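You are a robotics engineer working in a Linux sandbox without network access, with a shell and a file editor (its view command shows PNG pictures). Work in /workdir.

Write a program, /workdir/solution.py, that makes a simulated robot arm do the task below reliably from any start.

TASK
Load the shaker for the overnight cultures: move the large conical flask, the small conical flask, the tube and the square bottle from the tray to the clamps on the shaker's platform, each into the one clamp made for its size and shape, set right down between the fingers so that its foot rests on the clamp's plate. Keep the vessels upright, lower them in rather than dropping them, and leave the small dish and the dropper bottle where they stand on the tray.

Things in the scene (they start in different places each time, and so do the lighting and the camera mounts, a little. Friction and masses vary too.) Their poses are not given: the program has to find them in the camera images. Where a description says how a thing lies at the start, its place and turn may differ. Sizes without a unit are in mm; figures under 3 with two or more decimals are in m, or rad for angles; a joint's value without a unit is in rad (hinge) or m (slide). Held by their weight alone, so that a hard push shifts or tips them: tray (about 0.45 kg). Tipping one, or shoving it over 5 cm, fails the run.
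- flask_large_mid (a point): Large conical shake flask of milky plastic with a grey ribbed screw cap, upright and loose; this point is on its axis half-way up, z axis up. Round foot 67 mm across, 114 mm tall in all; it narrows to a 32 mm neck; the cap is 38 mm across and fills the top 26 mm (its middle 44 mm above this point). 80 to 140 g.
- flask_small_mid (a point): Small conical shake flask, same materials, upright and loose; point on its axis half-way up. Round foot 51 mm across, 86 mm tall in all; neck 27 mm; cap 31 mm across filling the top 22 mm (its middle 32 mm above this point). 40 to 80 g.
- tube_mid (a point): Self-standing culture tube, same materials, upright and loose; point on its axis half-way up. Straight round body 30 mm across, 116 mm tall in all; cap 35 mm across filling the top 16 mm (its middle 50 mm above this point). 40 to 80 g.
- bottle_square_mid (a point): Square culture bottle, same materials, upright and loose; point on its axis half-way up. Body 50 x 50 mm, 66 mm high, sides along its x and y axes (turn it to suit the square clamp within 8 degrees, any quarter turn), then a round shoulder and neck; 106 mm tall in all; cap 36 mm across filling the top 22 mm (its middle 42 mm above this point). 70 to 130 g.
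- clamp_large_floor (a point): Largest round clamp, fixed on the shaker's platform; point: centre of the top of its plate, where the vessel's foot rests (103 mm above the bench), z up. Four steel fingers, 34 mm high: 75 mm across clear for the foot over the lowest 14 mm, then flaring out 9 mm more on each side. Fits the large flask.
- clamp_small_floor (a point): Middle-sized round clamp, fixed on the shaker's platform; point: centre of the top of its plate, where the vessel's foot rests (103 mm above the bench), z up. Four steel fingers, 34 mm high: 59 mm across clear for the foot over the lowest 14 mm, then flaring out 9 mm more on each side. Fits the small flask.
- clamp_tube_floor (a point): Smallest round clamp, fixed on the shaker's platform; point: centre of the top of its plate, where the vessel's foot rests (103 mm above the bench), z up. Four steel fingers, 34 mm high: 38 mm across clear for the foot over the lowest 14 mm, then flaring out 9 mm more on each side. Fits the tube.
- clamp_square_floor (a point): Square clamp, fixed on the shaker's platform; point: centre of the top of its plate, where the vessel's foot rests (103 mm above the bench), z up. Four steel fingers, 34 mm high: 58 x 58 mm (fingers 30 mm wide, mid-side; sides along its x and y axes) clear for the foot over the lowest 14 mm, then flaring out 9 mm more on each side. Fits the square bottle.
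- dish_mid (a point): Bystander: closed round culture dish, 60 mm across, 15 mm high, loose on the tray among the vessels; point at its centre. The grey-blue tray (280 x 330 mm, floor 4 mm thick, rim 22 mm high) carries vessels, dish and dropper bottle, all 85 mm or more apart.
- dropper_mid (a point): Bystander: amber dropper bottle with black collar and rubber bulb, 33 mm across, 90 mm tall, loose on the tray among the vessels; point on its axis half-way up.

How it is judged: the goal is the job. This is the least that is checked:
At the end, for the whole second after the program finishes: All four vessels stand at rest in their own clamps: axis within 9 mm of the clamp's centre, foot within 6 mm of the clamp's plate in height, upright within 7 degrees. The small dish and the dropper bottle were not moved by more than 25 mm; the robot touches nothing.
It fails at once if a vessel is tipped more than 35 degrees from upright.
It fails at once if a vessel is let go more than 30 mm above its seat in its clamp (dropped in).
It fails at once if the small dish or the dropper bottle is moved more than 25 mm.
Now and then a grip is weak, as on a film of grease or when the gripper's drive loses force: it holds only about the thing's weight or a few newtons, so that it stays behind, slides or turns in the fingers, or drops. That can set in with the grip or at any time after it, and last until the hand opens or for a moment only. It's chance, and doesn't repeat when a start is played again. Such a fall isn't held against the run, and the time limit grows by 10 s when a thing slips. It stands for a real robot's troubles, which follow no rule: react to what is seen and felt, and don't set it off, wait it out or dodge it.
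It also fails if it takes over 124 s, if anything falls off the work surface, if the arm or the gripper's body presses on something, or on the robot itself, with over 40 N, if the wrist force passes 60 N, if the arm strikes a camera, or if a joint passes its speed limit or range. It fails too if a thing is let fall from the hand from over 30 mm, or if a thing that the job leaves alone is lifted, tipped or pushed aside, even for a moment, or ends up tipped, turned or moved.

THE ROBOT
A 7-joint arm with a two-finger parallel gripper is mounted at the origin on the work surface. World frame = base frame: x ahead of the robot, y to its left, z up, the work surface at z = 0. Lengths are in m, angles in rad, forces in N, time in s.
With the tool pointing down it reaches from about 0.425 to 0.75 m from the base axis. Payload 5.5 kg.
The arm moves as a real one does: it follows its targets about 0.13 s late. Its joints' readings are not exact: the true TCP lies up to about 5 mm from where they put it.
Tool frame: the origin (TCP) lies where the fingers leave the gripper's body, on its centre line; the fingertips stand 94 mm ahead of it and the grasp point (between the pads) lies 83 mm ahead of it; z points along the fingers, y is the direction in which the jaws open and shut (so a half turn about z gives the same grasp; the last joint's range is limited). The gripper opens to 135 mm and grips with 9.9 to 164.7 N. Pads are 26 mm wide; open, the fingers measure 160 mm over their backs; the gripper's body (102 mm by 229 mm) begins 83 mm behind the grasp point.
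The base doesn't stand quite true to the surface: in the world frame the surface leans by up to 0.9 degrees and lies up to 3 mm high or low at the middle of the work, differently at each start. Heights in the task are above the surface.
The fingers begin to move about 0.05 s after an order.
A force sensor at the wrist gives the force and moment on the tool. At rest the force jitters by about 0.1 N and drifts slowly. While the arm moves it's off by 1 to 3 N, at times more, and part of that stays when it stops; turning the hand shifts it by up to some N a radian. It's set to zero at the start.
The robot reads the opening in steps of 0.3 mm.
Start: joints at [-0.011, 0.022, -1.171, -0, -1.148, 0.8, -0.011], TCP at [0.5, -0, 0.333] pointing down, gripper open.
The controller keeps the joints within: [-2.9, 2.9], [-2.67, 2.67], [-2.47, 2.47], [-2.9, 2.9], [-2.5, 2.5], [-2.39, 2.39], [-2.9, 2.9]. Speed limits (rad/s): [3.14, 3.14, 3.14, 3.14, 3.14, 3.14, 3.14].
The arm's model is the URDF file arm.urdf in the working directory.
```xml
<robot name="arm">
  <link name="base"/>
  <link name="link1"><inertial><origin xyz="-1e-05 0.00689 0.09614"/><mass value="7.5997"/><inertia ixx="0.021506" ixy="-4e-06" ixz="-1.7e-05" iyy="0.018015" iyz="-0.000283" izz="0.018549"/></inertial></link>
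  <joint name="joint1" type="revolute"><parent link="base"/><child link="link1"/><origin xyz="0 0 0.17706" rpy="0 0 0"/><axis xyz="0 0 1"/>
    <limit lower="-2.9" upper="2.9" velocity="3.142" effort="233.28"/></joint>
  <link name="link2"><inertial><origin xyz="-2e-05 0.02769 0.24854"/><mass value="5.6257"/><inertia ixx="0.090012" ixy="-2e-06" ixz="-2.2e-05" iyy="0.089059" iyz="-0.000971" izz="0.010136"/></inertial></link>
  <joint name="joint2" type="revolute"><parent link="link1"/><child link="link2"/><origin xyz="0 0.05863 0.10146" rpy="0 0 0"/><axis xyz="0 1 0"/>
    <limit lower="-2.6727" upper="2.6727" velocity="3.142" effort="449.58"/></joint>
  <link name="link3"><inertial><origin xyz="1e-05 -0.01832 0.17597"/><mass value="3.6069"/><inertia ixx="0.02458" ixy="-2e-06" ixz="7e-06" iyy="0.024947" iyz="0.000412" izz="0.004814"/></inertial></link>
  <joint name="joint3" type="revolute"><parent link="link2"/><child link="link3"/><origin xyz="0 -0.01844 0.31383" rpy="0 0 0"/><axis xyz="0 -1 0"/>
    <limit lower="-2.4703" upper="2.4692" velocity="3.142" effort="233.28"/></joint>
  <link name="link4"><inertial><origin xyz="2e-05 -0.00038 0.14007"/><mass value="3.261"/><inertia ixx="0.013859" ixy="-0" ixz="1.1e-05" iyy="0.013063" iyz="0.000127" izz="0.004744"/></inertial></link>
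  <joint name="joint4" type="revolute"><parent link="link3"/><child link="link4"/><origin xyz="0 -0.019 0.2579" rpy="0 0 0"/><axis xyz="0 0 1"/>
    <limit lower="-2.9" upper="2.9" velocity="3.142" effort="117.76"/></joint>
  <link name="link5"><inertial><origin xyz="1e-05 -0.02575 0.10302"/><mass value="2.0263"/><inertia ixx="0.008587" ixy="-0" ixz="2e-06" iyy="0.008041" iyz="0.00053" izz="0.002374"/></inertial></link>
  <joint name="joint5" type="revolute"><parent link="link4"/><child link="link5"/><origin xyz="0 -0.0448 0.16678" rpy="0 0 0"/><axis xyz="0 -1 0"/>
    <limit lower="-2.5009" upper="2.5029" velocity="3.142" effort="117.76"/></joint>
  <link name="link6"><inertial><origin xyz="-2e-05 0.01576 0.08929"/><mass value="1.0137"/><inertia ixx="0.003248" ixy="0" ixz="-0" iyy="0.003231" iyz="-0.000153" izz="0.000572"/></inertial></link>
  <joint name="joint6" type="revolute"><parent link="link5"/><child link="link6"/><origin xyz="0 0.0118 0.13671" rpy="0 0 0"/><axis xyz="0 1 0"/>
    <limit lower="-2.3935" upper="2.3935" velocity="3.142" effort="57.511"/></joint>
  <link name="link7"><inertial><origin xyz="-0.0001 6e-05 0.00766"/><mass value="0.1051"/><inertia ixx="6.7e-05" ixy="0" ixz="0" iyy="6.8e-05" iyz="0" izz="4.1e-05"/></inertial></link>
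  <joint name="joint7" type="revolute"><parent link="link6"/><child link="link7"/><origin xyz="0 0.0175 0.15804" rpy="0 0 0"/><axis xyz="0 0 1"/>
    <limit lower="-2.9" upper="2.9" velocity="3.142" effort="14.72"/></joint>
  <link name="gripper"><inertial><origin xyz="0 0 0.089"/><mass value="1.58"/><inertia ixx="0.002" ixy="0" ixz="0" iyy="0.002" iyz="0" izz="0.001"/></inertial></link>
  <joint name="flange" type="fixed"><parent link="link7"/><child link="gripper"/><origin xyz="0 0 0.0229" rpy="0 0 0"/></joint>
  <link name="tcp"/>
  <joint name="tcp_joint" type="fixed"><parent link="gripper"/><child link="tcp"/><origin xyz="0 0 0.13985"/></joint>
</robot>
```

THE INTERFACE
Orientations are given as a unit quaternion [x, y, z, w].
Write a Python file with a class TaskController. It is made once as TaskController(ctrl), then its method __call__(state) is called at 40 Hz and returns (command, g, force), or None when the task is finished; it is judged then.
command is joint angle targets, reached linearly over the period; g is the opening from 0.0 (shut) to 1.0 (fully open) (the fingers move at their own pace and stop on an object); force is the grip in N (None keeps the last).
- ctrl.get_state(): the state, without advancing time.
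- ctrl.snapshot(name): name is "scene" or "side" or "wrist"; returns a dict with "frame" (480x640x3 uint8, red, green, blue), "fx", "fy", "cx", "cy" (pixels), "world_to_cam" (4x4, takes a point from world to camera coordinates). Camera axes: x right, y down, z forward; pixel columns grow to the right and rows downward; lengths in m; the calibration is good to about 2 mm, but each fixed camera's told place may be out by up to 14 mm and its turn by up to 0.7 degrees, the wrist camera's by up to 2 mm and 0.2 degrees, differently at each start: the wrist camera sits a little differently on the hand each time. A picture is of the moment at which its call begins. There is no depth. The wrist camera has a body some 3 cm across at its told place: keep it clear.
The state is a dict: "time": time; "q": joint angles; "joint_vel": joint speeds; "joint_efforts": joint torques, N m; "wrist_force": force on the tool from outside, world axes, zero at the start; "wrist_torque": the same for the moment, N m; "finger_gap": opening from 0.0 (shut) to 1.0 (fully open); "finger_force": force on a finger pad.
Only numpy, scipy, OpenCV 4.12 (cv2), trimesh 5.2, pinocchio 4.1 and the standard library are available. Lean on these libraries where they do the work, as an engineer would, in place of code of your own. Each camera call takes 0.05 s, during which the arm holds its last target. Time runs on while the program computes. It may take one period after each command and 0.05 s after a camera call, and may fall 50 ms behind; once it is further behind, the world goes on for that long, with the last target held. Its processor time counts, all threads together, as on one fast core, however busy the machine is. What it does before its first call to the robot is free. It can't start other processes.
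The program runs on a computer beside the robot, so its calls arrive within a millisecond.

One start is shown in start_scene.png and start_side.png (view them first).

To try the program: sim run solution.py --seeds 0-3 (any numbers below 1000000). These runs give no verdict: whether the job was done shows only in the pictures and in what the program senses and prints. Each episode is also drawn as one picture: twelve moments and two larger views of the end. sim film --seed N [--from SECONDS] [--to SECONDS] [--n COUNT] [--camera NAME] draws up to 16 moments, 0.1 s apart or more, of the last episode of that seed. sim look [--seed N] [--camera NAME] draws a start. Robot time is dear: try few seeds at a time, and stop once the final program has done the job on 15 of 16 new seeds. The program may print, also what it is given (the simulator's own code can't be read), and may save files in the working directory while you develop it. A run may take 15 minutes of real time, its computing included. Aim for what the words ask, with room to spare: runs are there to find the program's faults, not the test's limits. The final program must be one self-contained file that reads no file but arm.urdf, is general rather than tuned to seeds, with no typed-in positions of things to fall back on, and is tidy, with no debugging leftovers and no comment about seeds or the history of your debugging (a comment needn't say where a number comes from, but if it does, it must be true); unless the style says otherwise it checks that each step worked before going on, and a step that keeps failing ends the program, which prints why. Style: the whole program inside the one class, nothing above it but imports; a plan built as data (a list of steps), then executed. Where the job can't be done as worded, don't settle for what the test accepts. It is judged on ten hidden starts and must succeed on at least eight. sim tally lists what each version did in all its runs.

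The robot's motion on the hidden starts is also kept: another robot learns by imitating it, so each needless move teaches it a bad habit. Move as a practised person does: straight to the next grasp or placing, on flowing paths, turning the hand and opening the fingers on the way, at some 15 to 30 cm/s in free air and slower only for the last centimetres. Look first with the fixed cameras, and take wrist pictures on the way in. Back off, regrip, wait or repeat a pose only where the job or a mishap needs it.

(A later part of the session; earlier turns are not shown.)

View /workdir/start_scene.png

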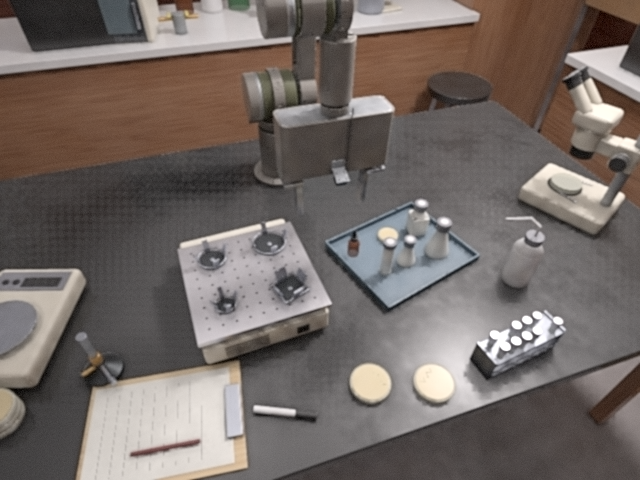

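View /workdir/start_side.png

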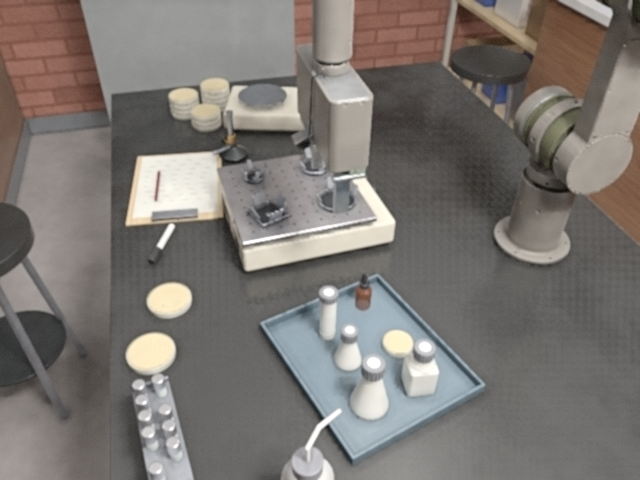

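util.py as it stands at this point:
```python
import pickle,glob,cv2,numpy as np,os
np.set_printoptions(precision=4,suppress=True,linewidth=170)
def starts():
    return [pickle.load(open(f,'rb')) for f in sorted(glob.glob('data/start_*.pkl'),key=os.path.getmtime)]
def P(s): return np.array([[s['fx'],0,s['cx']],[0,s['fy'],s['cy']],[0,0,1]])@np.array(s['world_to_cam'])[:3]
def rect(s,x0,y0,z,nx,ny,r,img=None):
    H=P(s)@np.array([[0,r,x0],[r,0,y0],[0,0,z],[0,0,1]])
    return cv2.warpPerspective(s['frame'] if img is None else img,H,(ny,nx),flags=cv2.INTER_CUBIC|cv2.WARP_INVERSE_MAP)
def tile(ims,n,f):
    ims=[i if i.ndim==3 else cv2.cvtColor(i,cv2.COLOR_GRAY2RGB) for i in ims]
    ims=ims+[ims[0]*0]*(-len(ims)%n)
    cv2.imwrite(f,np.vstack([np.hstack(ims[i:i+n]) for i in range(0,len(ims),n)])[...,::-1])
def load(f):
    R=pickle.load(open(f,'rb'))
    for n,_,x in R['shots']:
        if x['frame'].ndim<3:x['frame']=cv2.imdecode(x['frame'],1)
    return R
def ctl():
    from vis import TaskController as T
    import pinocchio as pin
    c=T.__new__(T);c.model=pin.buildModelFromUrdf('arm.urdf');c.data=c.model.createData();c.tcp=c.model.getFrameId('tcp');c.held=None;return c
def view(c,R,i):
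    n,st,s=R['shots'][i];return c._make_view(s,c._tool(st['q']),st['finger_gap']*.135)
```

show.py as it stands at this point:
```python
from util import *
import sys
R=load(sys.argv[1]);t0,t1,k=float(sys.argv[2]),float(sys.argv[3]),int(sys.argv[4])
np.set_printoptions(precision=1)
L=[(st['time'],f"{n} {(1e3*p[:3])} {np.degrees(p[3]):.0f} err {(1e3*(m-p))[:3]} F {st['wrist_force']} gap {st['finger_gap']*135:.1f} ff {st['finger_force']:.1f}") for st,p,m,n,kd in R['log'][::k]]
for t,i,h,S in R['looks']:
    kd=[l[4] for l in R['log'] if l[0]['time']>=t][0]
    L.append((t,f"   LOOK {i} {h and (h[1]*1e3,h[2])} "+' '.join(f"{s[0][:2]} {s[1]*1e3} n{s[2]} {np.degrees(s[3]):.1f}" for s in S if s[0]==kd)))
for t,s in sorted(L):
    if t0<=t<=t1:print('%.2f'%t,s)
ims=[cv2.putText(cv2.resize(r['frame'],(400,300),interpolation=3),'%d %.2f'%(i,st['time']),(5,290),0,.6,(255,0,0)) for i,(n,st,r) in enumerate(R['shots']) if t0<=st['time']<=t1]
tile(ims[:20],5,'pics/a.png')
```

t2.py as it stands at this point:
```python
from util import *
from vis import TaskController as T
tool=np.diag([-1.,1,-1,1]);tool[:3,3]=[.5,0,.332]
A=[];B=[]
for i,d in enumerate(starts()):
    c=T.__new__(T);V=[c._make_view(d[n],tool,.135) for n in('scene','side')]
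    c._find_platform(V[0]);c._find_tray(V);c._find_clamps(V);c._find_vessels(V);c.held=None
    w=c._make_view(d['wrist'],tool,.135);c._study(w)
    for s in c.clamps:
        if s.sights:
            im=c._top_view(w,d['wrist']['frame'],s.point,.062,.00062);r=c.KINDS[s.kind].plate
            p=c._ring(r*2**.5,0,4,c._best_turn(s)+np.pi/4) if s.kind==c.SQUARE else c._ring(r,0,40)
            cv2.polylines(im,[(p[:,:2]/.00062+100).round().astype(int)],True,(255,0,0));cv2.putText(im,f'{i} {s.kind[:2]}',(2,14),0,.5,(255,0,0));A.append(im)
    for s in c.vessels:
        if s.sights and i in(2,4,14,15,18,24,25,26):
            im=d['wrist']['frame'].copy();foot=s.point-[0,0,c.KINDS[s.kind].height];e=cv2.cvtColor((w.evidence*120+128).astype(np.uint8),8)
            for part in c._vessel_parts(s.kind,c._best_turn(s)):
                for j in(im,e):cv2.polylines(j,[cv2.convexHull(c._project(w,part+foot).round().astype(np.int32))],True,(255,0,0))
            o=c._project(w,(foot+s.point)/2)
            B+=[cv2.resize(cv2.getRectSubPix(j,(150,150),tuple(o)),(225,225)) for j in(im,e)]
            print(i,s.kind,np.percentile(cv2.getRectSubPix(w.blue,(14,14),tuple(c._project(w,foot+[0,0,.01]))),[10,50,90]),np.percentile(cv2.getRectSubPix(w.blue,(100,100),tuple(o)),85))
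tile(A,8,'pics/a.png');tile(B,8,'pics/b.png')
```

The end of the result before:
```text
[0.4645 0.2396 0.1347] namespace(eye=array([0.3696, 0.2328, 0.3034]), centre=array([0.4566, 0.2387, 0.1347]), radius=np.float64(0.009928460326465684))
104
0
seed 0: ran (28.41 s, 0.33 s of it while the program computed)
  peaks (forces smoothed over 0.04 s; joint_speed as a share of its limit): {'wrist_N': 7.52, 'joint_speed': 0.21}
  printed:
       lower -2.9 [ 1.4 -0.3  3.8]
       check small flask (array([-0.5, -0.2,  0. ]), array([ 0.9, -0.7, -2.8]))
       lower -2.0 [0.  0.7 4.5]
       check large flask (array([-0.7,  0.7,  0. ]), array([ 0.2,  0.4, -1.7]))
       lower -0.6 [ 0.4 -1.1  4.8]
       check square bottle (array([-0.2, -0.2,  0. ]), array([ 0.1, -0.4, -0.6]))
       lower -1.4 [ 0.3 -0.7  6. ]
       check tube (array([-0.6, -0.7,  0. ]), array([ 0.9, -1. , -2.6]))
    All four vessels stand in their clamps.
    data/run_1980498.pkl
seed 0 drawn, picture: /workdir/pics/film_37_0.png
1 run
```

```bash
cd /workdir; sim run dev.py --seeds 1-6 | sed 's/array//g; s/(forces smoothed.*limit)//' | tee o.txt
```

```text
seed 1: ran (32.71 s, 0.33 s of it while the program computed)
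  peaks : {'wrist_N': 5.46, 'joint_speed': 0.21}
  printed:
       lower 1.2 [0.3 1.7 5.9]
       check small flask (([0.8, 0.4, 0. ]), ([ 1.5,  0.2, -1.2]))
       lower -2.4 [0.4 1.4 4.6]
       check square bottle (([-0.2,  2.1,  0. ]), ([ 1.3,  0.5, -3.8]))
       lower -0.2 [-0.1  1.3  5.9]
       check large flask (([0.1, 0.8, 0. ]), ([ 0.5,  0.8, -0.8]))
       lower -1.4 [0.2 0.7 5.3]
       check tube (([-0.6,  0.5,  0. ]), ([ 1.4,  0.3, -3.6]))
    All four vessels stand in their clamps.
    data/run_1841731.pkl
seed 2: ran (33.62 s, 0.39 s of it while the program computed)
  peaks : {'wrist_N': 5.14, 'joint_speed': 0.21}
  printed:
       lower -5.3 [-0.2 -1.4  5. ]
       check small flask (([ 2.8, -0.4,  0. ]), ([ 3. , -0.5, -0.2]))
       lower -0.0 [-1.5  1.   6.7]
       check large flask (([-0.8,  0.6,  0. ]), ([-0.5,  0.7, -0.6]))
       lower -0.6 [-0.2  0.4  6.2]
       check tube (([-1.1,  3.1,  0. ]), ([-0.2,  3. , -1.6]))
       lower 3.9 [-0.5 -0.3  4.8]
       check square bottle (([ 1.9, -0.6,  0. ]), ([ 2.4, -0.9, -1.2]))
    All four vessels stand in their clamps.
    data/run_1949890.pkl
seed 3: ran (30.14 s, 0.32 s of it while the program computed)
  peaks : {'wrist_N': 5.66, 'joint_speed': 0.36}
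  printed:
       lower -1.9 [-1.2  1.5  6.8]
       check small flask (([-1.3,  0.3,  0. ]), ([ 0.5,  0.3, -3.1]))
       lower -2.1 [0.4 0.6 3.9]
       check large flask (([-0.7,  0.2,  0. ]), ([ 0.4, -0.2, -2.1]))
       lower 1.4 [-0.5 -0.2  5.2]
       check tube (([-1.1, -0.2,  0. ]), ([ 1.2, -0.4, -4. ]))
       lower -0.0 [0.5 2.1 7.1]
       check square bottle (([0.2, 0.1, 0. ]), ([ 0.5,  0.3, -0.5]))
    All four vessels stand in their clamps.
    data/run_1913465.pkl
seed 4: ran (29.69 s, 0.39 s of it while the program computed)
  peaks : {'wrist_N': 14.81, 'joint_speed': 0.21}
  printed:
       lower -1.6 [-1.   0.9  5.5]
       check large flask (([-1.4,  0.4,  0. ]), ([ 0.3,  0.5, -3. ]))
       lower -0.1 [ 0.6 -0.5  5.6]
       check tube (([ 0. , -0.3,  0. ]), ([ 1.5, -0.1, -2.6]))
       lower 0.6 [-0.1  1.2  5.3]
       check square bottle (([0.6, 0.4, 0. ]), ([0.6, 0.4, 0.1]))
       lower -0.2 [-0.5  0.7  4.6]
       check small flask (([-0.2,  0.7,  0. ]), ([-0.3,  0.7,  0.2]))
    All four vessels stand in their clamps.
    data/run_1968322.pkl
seed 5: ran (32.69 s, 0.37 s of it while the program computed)
  peaks : {'wrist_N': 12.3, 'joint_speed': 0.22}
  printed:
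       lower -6.5 [0.9 0.3 4.2]
       check small flask (([-3.4, -0.2,  0. ]), ([ 0.9, -0.7, -7.7]))
       lower -2.9 [-0.1 -0.2  5. ]
       check tube (([-1.4, -0.5,  0. ]), ([ 1.2, -1.7, -5.1]))
       lower -1.4 [-0.2 -0.2  3.8]
       check large flask (([-0.5, -0.8,  0. ]), ([ 0.8, -1. , -2.3]))
       lower 0.1 [ 0.5 -0.   4.4]
       check square bottle (([ 0.5, -0.8,  0. ]), ([ 1.2, -0.7, -1.3]))
    All four vessels stand in their clamps.
    data/run_1938053.pkl
seed 6: ran (29.77 s, 0.33 s of it while the program computed)
  peaks : {'wrist_N': 6.64, 'joint_speed': 0.55}
  printed:
       lower -0.4 [1.1 1.2 6. ]
       check square bottle (([-0.3,  0.5,  0. ]), ([ 0.1,  0.3, -0.7]))
       lower -1.8 [0.1 1.2 5.4]
       check small flask (([-0.7,  0.6,  0. ]), ([ 0.6,  0.3, -2.4]))
       lower -0.3 [ 0.4 -0.7  5.2]
       check large flask (([ 0.1, -0.2,  0. ]), ([ 0.6, -0.3, -0.9]))
       lower -2.1 [-0.  -0.5  5.6]
       check tube (([-1.2, -0.8,  0. ]), ([ 0.5, -1.2, -3.2]))
    All four vessels stand in their clamps.
    data/run_1954038.pkl
seed 1 drawn, picture: /workdir/pics/film_43_1.png
seed 2 drawn, picture: /workdir/pics/film_43_2.png
seed 3 drawn, picture: /workdir/pics/film_43_3.png
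seed 4 drawn, picture: /workdir/pics/film_43_4.png
seed 5 drawn, picture: /workdir/pics/film_43_5.png
seed 6 drawn, picture: /workdir/pics/film_43_6.png
6 run
```

```bash
cd /workdir; cat > plot.py <<'E'
from util import *
import sys,re
txt=open(sys.argv[1]).read();fs=re.findall(r'data/run_\d+.pkl',txt);sd=re.findall(r'seed (\d+): ',txt)
ims=[];ends=[]
for f,s in zip(fs,sd):
    R=load(f);L=R['log'];t=np.array([l[0]['time'] for l in L]);m=np.array([l[2] for l in L])
    im=np.full((230,1900,3),255,np.uint8);X=t/max(t[-1],33)*1890
    for y in(0,1,2,3):cv2.line(im,(0,220-y*60),(1900,220-y*60),(210,210,210))
    def pl(y,c):cv2.polylines(im,[np.c_[X,220-60*np.array(y)].astype(np.int32)],False,c,1,16)
    pl(np.r_[0,np.linalg.norm(np.diff(m[:,:3],axis=0),axis=1)/np.diff(t)]*10,(0,0,0));pl(m[:,2]*10,(0,150,0))
    pl([np.linalg.norm(l[0]['wrist_force'])/10 for l in L],(255,0,0));pl([l[0]['finger_force']/20 for l in L],(255,160,0))
    pl(m[:,3]+2,(0,0,255));pl([abs(l[0]['joint_vel']).max() for l in L],(200,0,200))
    cv2.putText(im,s,(2,16),0,.6,(0,0,0));ims.append(im)
    c=ctl();v=view(c,R,len(R['shots'])-2);o=c._project(v,np.mean([x[1] for x in R['looks'][-1][3][4:]],0)+[0,0,.03])
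    ends+=[cv2.putText(cv2.resize(cv2.getRectSubPix(R['shots'][-2][2]['frame'],(220,190),tuple(o)),(400,300),interpolation=2),s,(2,20),0,.7,(255,0,0)),cv2.resize(R['shots'][-1][2]['frame'][:380],(400,300),interpolation=3),cv2.resize(R['shots'][-3][2]['frame'][110:410,60:600],(400,300),interpolation=3)]
tile(ims,1,'pics/a.png');tile(ends,6 if len(fs)>4 else 3,'pics/b.png')
E
python3 plot.py o.txt; python3 show.py data/run_1938053.pkl 0 8 1000;python3 show.py data/run_1949890.pkl 0 9 1000;python3 show.py data/run_1949890.pkl 24 33 1000; python3 plot.py o.txt
```

View /workdir/pics/a.png

```text
0.00    LOOK 2 None sm [377.7 337.6  90. ] n0 0.0 sm [ 589.  -285.6  103. ] n0 -0.9
0.00 _reach [499.5   0.4 249.2] 0 err [ 0.1 -0.3  0. ] F [0. 0. 0.] gap 135.1 ff 0.0
0.63    LOOK 3 None sm [377.7 337.7  90. ] n0 0.0 sm [ 588.9 -285.6  103. ] n0 -0.9
0.91    LOOK 4 None sm [378.2 338.6  90. ] n1 80.1 sm [ 590.  -284.9  103. ] n0 -0.9
1.18    LOOK 5 None sm [378.4 338.5  90.2] n2 80.2 sm [ 590.  -284.9  103. ] n0 -0.9
1.48    LOOK 6 None sm [378.6 338.4  90.6] n3 80.1 sm [ 590.  -284.9  103. ] n0 -0.9
1.78    LOOK 7 None sm [378.8 338.4  90.9] n4 80.3 sm [ 590.  -284.9  103. ] n0 -0.9
2.08    LOOK 8 None sm [378.8 338.4  91. ] n5 80.1 sm [ 590.  -284.9  103. ] n0 -0.9
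3.08    LOOK 10 (array([ 0.3, -0.4, 13.1]), True) sm [379.8 339.6 103.2] n5 80.1 sm [ 590.  -284.9  103. ] n0 -0.9
3.36    LOOK 11 (array([ 0.3, -0.5, 13.1]), True) sm [380.9 338.  173. ] n5 80.1 sm [ 590.  -284.9  103. ] n0 -0.9
3.63    LOOK 12 (array([ 0.3, -0.5, 13.2]), True) sm [395.8 295.8 227.7] n5 80.1 sm [ 590.  -284.9  103. ] n0 -0.9
3.93    LOOK 13 (array([ 0.3, -0.4, 13.3]), True) sm [422.1 221.2 249.9] n5 80.1 sm [ 590.  -284.9  103. ] n0 -0.9
4.23    LOOK 14 (array([ 0.3, -0.4, 13.2]), True) sm [450.1 144.6 255.8] n5 80.1 sm [ 590.  -284.9  103. ] n0 -0.9
4.53    LOOK 15 (array([ 0.3, -0.4, 13.2]), True) sm [470.9  66.5 255.1] n5 80.1 sm [ 589.9 -285.   103. ] n0 -0.9
4.83    LOOK 16 (array([ 0.3, -0.4, 13.3]), True) sm [497.2 -10.  254.6] n5 80.1 sm [ 590.  -285.6  103. ] n0 -0.9
5.13    LOOK 17 (array([ 0.3, -0.4, 13.2]), True) sm [523.3 -86.7 253.5] n5 80.1 sm [ 583.  -284.9  103.1] n1 29.5
5.43    LOOK 18 (array([ 0.3, -0.4, 13.2]), True) sm [ 547.2 -163.3  251.4] n5 80.1 sm [ 583.2 -285.8  103.1] n2 82.0
5.73    LOOK 19 (array([ 0.3, -0.4, 13.2]), True) sm [ 569.8 -240.   247.3] n5 80.1 sm [ 583.8 -287.2  101.9] n3 43.4
0.00    LOOK 2 None sm [ 416.5 -394.    90. ] n0 0.0 sm [610.3 268.2 102.9] n1 75.8
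0.00 _reach [499.7   0.  249.5] 0 err [ 0.   0.  -0.3] F [0. 0. 0.] gap 135.1 ff 0.0
0.66    LOOK 3 None sm [ 416.7 -394.5   90. ] n0 0.0 sm [610.5 268.5 102.8] n2 67.4
0.93    LOOK 4 None sm [ 416.4 -395.1   90. ] n0 0.0 sm [610.4 268.1 102.8] n3 67.4
1.21    LOOK 5 None sm [ 415.6 -395.3   90. ] n0 0.0 sm [610.4 268.1 102.8] n3 67.4
1.51    LOOK 6 None sm [ 405.2 -395.7   89.9] n1 87.8 sm [610.4 268.1 102.8] n3 67.4
1.81    LOOK 7 None sm [ 404.6 -396.5   89.9] n2 87.9 sm [610.4 268.1 102.8] n3 67.4
2.11    LOOK 8 None sm [ 404.2 -397.7   89.2] n3 -1.5 sm [610.4 268.1 102.8] n3 67.4
2.41    LOOK 9 None sm [ 403.7 -398.5   87.6] n4 88.2 sm [610.4 268.1 102.8] n3 67.4
3.48    LOOK 11 (array([-0.9, -0.1, 13.5]), True) sm [ 403.7 -399.2   99.6] n4 88.2 sm [610.4 268.1 102.8] n3 67.4
3.76    LOOK 12 (array([-0.9, -0.1, 13.5]), True) sm [ 403.8 -399.1  171. ] n4 88.2 sm [610.4 268.1 102.8] n3 67.4
4.03    LOOK 13 (array([-0.9, -0.1, 13.6]), True) sm [ 415.  -362.4  233.4] n4 88.2 sm [610.4 268.1 102.8] n3 67.4
4.33    LOOK 14 (array([-0.9, -0.1, 13.6]), True) sm [ 440.8 -290.9  265.7] n4 88.2 sm [610.4 268.1 102.8] n3 67.4
4.63    LOOK 15 (array([-0.9, -0.1, 13.6]), True) sm [ 463.  -211.9  272.1] n4 88.2 sm [610.4 268.1 102.8] n3 67.4
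4.93    LOOK 16 (array([-0.9, -0.2, 13.5]), True) sm [ 486.1 -134.2  271.6] n4 88.2 sm [610.4 268.1 102.8] n3 67.4
5.23    LOOK 17 (array([-0.9, -0.1, 13.6]), True) sm [508.9 -56.7 270.4] n4 88.2 sm [610.4 268.1 102.8] n3 67.4
5.53    LOOK 18 (array([-0.9, -0.2, 13.6]), True) sm [533.9  20.2 269. ] n4 88.2 sm [610.5 268.5 102.6] n4 66.9
5.83    LOOK 19 (array([-0.9, -0.2, 13.5]), True) sm [558.5  97.2 266.2] n4 88.2 sm [610.6 268.7 102.6] n5 68.1
6.13    LOOK 20 (array([-0.9, -0.2, 13.5]), True) sm [583.2 174.4 261.2] n4 88.2 sm [610.8 268.7 102.6] n6 68.0
24.38    LOOK 60 None sq [ 536.4 -429.4  110. ] n0 0.0 sq [595.8 110.  102.2] n18 75.7
24.66    LOOK 61 None sq [ 536.4 -429.4  110. ] n0 0.0 sq [595.8 110.  102.2] n18 75.7
24.93    LOOK 62 None sq [ 536.4 -429.4  110. ] n0 0.0 sq [595.8 110.  102.2] n18 75.7
25.23    LOOK 63 None sq [ 536.4 -429.4  110. ] n0 0.0 sq [595.9 110.  102.1] n19 75.6
25.53    LOOK 64 None sq [ 538.3 -423.   110. ] n1 79.3 sq [595.9 109.9 102. ] n20 75.5
25.83    LOOK 65 None sq [ 538.2 -423.9  109.9] n2 79.5 sq [595.9 109.9 102. ] n20 75.5
26.13    LOOK 66 None sq [ 538.3 -425.3  109.5] n3 80.1 sq [595.9 109.9 102. ] n20 75.5
26.43    LOOK 67 None sq [ 538.3 -425.3  109.5] n3 80.1 sq [595.9 109.9 102. ] n20 75.5
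26.73    LOOK 68 None sq [ 538.6 -428.3  106.8] n4 79.4 sq [595.9 109.9 102. ] n20 75.5
27.78    LOOK 70 (array([-0.9, -0.2, 13.1]), True) sq [ 539.  -429.3  120.3] n4 79.4 sq [595.9 109.9 102. ] n20 75.5
28.06    LOOK 71 (array([-0.9, -0.2, 13.1]), True) sq [ 537.  -427.7  189. ] n4 79.4 sq [595.9 109.9 102. ] n20 75.5
28.33    LOOK 72 (array([-0.9, -0.2, 13.2]), True) sq [ 542.9 -390.5  248.2] n4 79.4 sq [595.9 109.9 102. ] n20 75.5
28.63    LOOK 73 (array([-0.9, -0.2, 13.1]), True) sq [ 550.5 -309.9  275. ] n4 79.4 sq [595.9 109.9 102. ] n20 75.5
28.93    LOOK 74 (array([-0.9, -0.2, 13.1]), True) sq [ 559.7 -229.2  275.4] n4 79.4 sq [595.9 109.9 102. ] n20 75.5
29.01 _carry [ 564.1 -192.1  261.7] -23 err [ -1.1 -16.    0.5] F [ 1.1  3.5 -1.3] gap 35.7 ff 20.0
29.23    LOOK 75 (array([-0.9, -0.2, 13.3]), True) sq [ 568.8 -148.6  275.1] n4 79.4 sq [595.9 109.9 102. ] n21 75.5
29.53    LOOK 76 (array([-0.9, -0.2, 13.2]), True) sq [577.8 -68.  273.7] n4 79.4 sq [595.8 109.9 102.1] n22 75.5
29.83    LOOK 77 (array([-0.9, -0.2, 13.2]), True) sq [582.6  12.4 271.5] n4 79.4 sq [595.8 110.  102.1] n23 75.6
```

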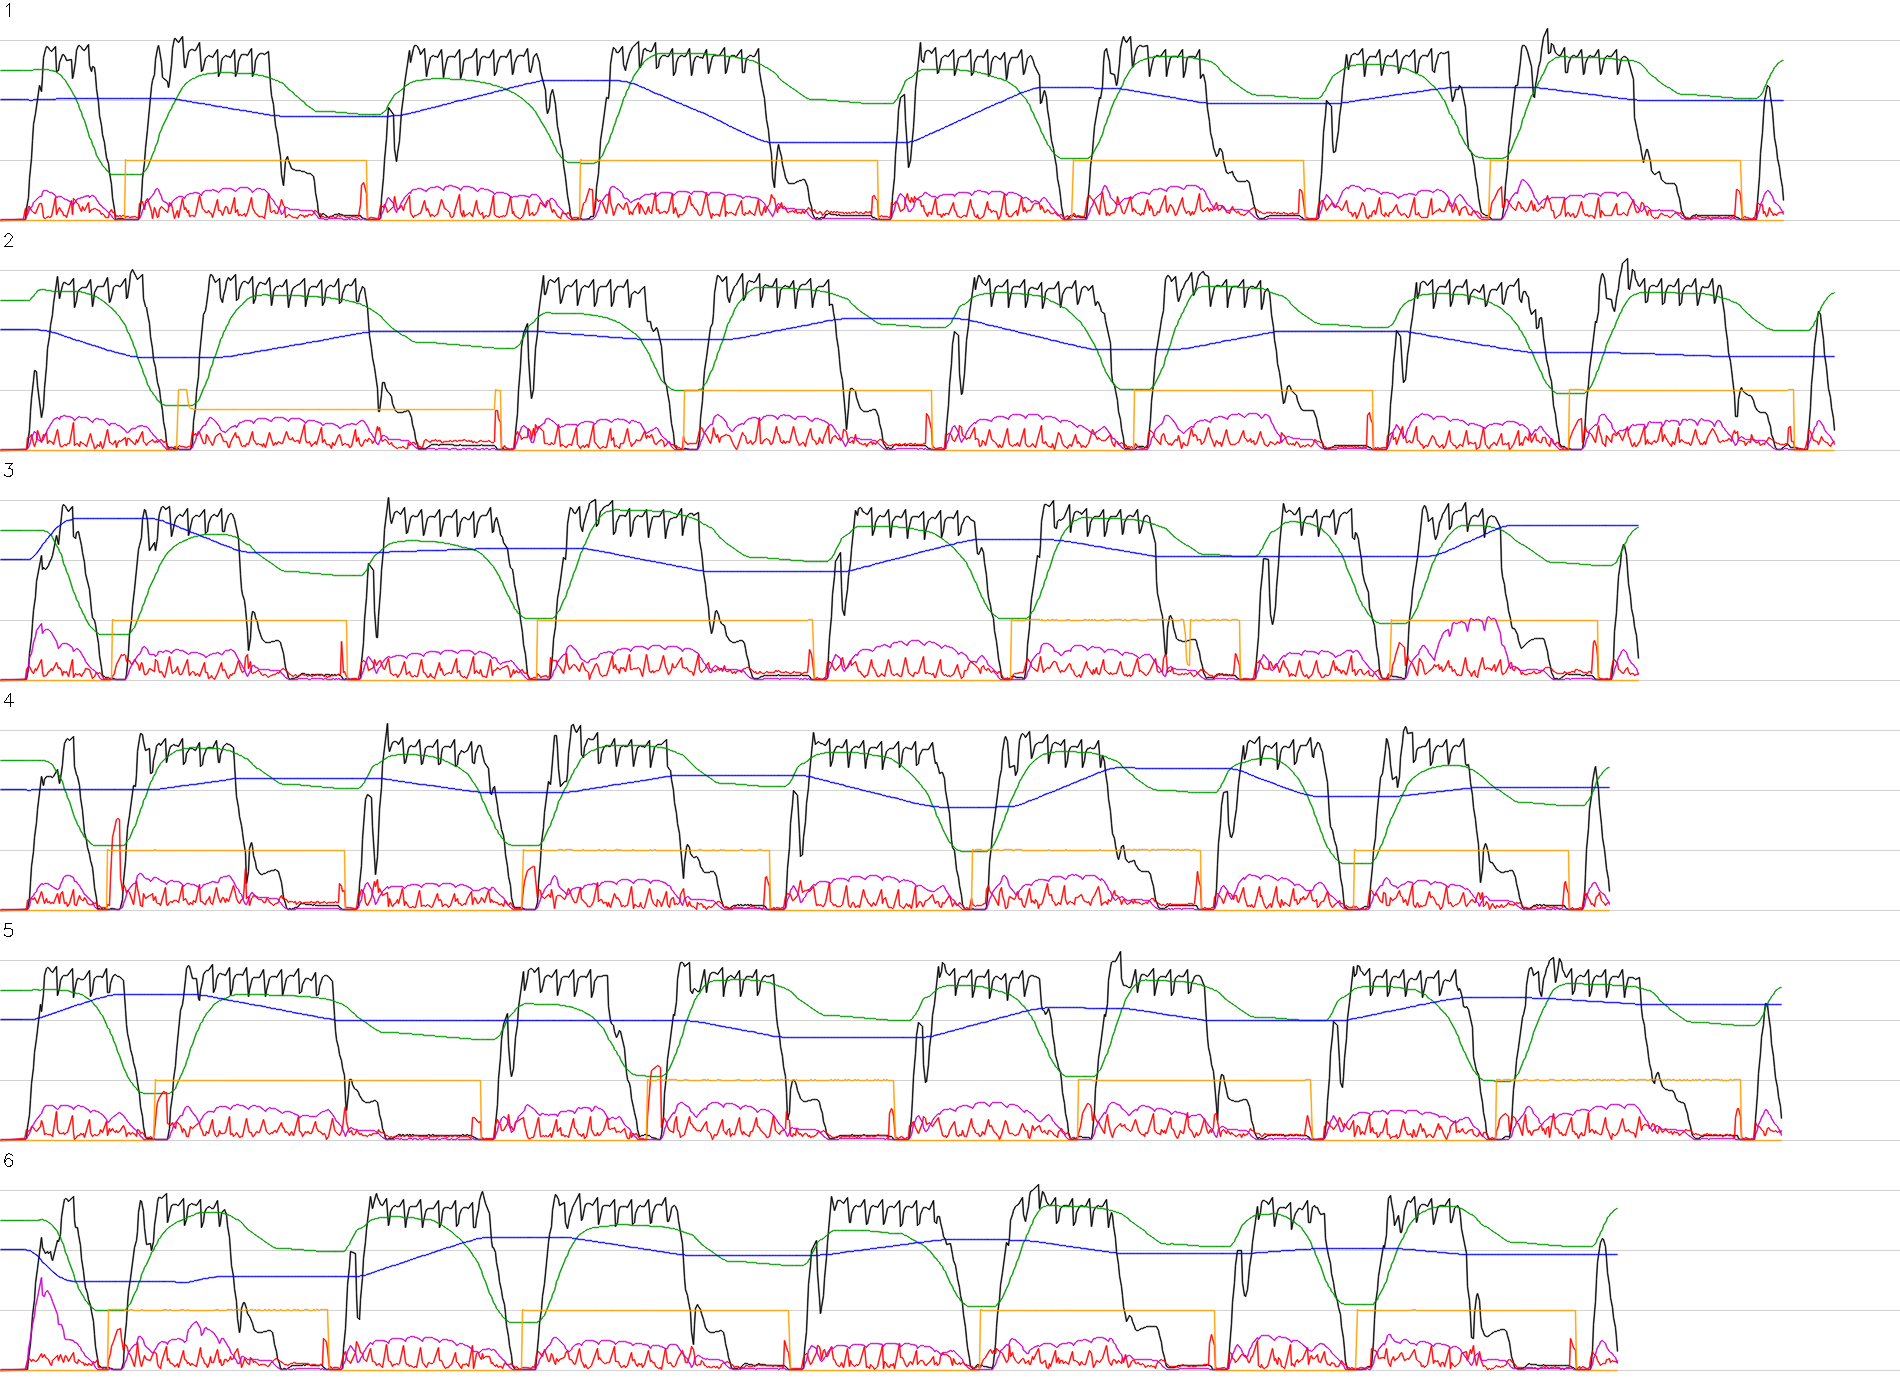

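```bash
cd /workdir; cat > t4.py <<'E'
from util import *
c=ctl();D=[]
for f in sorted(glob.glob('data/run_*.pkl')):
    R=load(f);L=R['log']
    V={i:view(c,R,i) for t,i,h,S in R['looks']}
    for kind,k in c.KINDS.items():
        g=[l for l in L if l[3]=='_grip' and l[4]==kind];r=[l for l in L if l[3]=='_release' and l[4]==kind]
        if not r:continue
        g,r=g[-1],r[0];out=[]
        for T,sl,rad in((g[0]['time'],slice(0,4),.56*k.cap),(r[0]['time'],slice(4,8),.0051)):
            lk=[l for l in R['looks'] if l[0]<T];p=[s[1] for s in lk[-1][3][sl] if s[0]==kind][0]
            out.append([s for s in (c._find_disc(V[l[1]],p,rad,.01) for l in lk if sl.start or not l[2]) if s])
        D.append((f,kind,out,r[2][2]-g[2][2]))
pickle.dump(D,open('data/tri.pk','wb'))
E
python3 t4.py; cat > t5.py <<'E'
from util import *
c=ctl();D=pickle.load(open('data/tri.pk','rb'))
def tri(sights,radius,height,sp,sl,sa,pw):
    W=np.diag([0,0,sp**-2]);T=W@[0,0,height]
    for s in sights:
        p=c._by_size(s,radius);d=np.linalg.norm(p-s.eye);a=np.outer(p-s.eye,p-s.eye)/d**2
        w=(np.eye(3)-a)/(sl*.09*(d/.3)**pw)**2+a/(sa*d**2/radius)**2;W=W+w;T=T+w@p
    return np.linalg.solve(W,T)
for P_ in [(.004,.015,.001,2),(.008,.007,.001,2),(.008,.003,.001,2),(.008,.003,.0003,2),(.008,.003,.01,2),(.008,.003,.001,1),(.02,.003,.001,2)]:
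    e=np.array([tri(o[1],.0051,.103,*P_)[2]+c.KINDS[k].height-tri(o[0],.56*c.KINDS[k].cap,.004+c.KINDS[k].height,*P_)[2]-dz for f,k,o,dz in D])*1e3
    print(P_,e.mean().round(2),e.std().round(2),e.min().round(1),e.max().round(1))
for K in c.KINDS:
  r=[];q=[]
  for f,k,o,dz in D:
    if k==K:
      for oo,rad,h,rr in((o[0],.56*c.KINDS[k].cap,.004+c.KINDS[k].height,r),(o[1],.0051,.103,q)):
        p=tri(oo,rad,h,.02,.003,.01,2);rr+=[s.radius*(p[2]-s.eye[2])/(s.centre[2]-s.eye[2])/rad for s in oo]
  print(K,np.mean(r),np.std(r),np.mean(q),np.std(q))
E
python3 t5.py; python3 show.py data/run_1968322.pkl 1.5 2.4 1
```

```text
(0.004, 0.015, 0.001, 2) 0.97 1.97 -3.7 6.6
(0.008, 0.007, 0.001, 2) 1.15 1.83 -2.2 8.4
(0.008, 0.003, 0.001, 2) 1.25 1.97 -2.4 9.4
(0.008, 0.003, 0.0003, 2) 1.08 1.85 -1.9 8.2
(0.008, 0.003, 0.01, 2) 1.27 2.0 -2.4 9.5
(0.008, 0.003, 0.001, 1) 1.26 2.0 -2.2 9.4
(0.02, 0.003, 0.001, 2) 1.25 1.99 -2.4 9.5
large flask 1.012375299999718 0.0076589449113014935 1.0155812159977915 0.029871632499317482
small flask 1.0160892208028522 0.00942473291392703 1.017319776918499 0.02260828776951087
tube 1.0029297411213025 0.007828383239421375 1.0287025555326512 0.03499904782246507
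square bottle 1.012653613446265 0.009495054379047125 1.00943572466456 0.025232333706858588
1.51 _reach [ 488.4 -112.4  112.3] 0 err [-1.3  0.4  6.1] F [ 0.   0.1 -1.6] gap 62.1 ff 0.0
1.53 _reach [ 488.4 -112.4  110.1] 0 err [-1.1  0.3  5.7] F [-0.1 -0.3 -1.1] gap 62.1 ff 0.0
1.56 _reach [ 488.4 -112.4  108.3] 0 err [-0.8  0.3  5.2] F [ 0.1 -0.3 -0.8] gap 62.1 ff 0.0
1.58 _reach [ 488.4 -112.4  107.2] 0 err [-0.5  0.2  4.2] F [ 0.2 -0.2 -0.9] gap 62.1 ff 0.0
1.61 _reach [ 488.4 -112.4  106.5] 0 err [-0.3  0.2  3.2] F [ 0.1 -0.4 -0.8] gap 62.1 ff 0.0
1.63 _reach [ 488.4 -112.4  106.2] 0 err [-0.1  0.1  2.1] F [-0.1 -0.2 -1.3] gap 62.1 ff 0.0
1.66 _grip [ 488.4 -112.4  106.2] 0 err [0.  0.1 1.2] F [ 0.1 -0.1 -1.1] gap 62.1 ff 0.0
1.68 _grip [ 488.4 -112.4  106.2] 0 err [0.1 0.1 0.7] F [ 0.2 -0.  -1.2] gap 62.1 ff 0.0
1.71 _grip [ 488.4 -112.4  106.2] 0 err [0.1 0.1 0.6] F [-0.4  0.1 -0.5] gap 62.1 ff 0.0
1.73 _grip [ 488.4 -112.4  106.2] 0 err [0.2 0.1 0.7] F [ 0.5 -0.   0.6] gap 60.5 ff 0.0
1.76 _grip [ 488.4 -112.4  106.2] 0 err [0.2 0.1 0.6] F [-0.2 -0.  -0.4] gap 57.7 ff 0.0
1.78 _grip [ 488.4 -112.4  106.2] 0 err [0.2 0.1 0.6] F [ 0.4 -0.1  0.3] gap 53.8 ff 0.0
1.81 _grip [ 488.4 -112.4  106.2] 0 err [0.2 0.1 0.6] F [-0.2  0.  -0.4] gap 49.4 ff 0.0
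1.83 _grip [ 488.4 -112.4  106.2] 0 err [0.2 0.1 0.7] F [ 0.4 -0.1  0.2] gap 44.9 ff 0.0
1.86 _grip [ 488.4 -112.4  106.2] 0 err [0.2 0.1 0.6] F [ 0.   0.2 -0.2] gap 40.1 ff 0.0
1.88 _grip [ 488.4 -112.4  106.2] 0 err [0.2 0.  0.6] F [ 0.5 -0.5 -0.6] gap 37.6 ff 20.0
1.91 _grip [ 488.4 -112.4  106.2] 0 err [0.2 0.1 0.6] F [-0.1  0.1 -0.7] gap 37.6 ff 20.0
1.93 _grip [ 488.4 -112.4  106.2] 0 err [0.2 0.1 0.6] F [0.3 0.2 5.2] gap 37.6 ff 20.0
1.96 _carry [ 488.4 -112.4  106.5] 0 err [0.2 0.1 0.2] F [ 0.   2.7 11.7] gap 37.6 ff 20.0
2.03 _carry [ 488.4 -112.4  107.4] 0 err [ 0.2  0.1 -0.7] F [ 0.2  3.2 14.8] gap 37.6 ff 20.0
2.06 _carry [ 488.4 -112.4  108.7] 0 err [ 0.2  0.1 -2. ] F [ 0.   3.1 14.9] gap 37.6 ff 20.0
2.08 _carry [ 488.4 -112.4  110.1] 0 err [ 0.2  0.1 -3.4] F [ 0.1  3.3 14.8] gap 37.6 ff 20.0
2.11 _carry [ 488.4 -112.4  112.4] 0 err [ 0.2  0.1 -5.7] F [-0.9  1.7  5. ] gap 37.6 ff 20.0
2.13 _carry [ 488.4 -112.4  115.2] 0 err [ 0.5 -0.  -8.1] F [-1.4  0.3 -2.9] gap 37.6 ff 20.0
2.16 _carry [ 488.4 -112.4  118.4] 0 err [  1.3  -0.2 -10.4] F [ 0.2  0.2 -4.2] gap 37.6 ff 20.0
2.18 _carry [ 488.4 -112.4  122.2] 0 err [  2.   -0.4 -12.3] F [ 0.1  0.1 -3.6] gap 37.6 ff 20.0
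2.21 _carry [ 488.4 -112.4  126.4] 0 err [  2.5  -0.5 -13.8] F [ 0.5 -0.1 -2.8] gap 37.6 ff 20.0
2.23 _carry [ 488.4 -112.4  136.4] 0 err [  2.5  -0.5 -20.4] F [ 0.9  0.1 -3.1] gap 37.6 ff 20.0
2.26    LOOK 7 (array([-1.1, -0.8, 12.4]), True) la [ 489.5 -113.6  132.4] n4 66.8 la [642.4 269.4 103. ] n0 -0.9
2.26 _carry [ 488.4 -112.4  148.4] 0 err [  2.2  -0.4 -28.5] F [ 0.3 -0.3 -2.8] gap 37.6 ff 20.0
2.33 _carry [ 488.4 -112.4  155.1] 0 err [  1.5  -0.3 -19.6] F [-0.5  0.3  0.6] gap 37.6 ff 20.0
2.36 _carry [ 488.4 -112.4  161.9] 0 err [  1.5  -0.3 -21.2] F [ 0.3 -0.4 -3.3] gap 37.6 ff 20.0
2.38 _carry [ 488.4 -112.4  168.6] 0 err [  1.6  -0.3 -22.3] F [ 0.2 -0.2 -4.8] gap 37.6 ff 20.0
```

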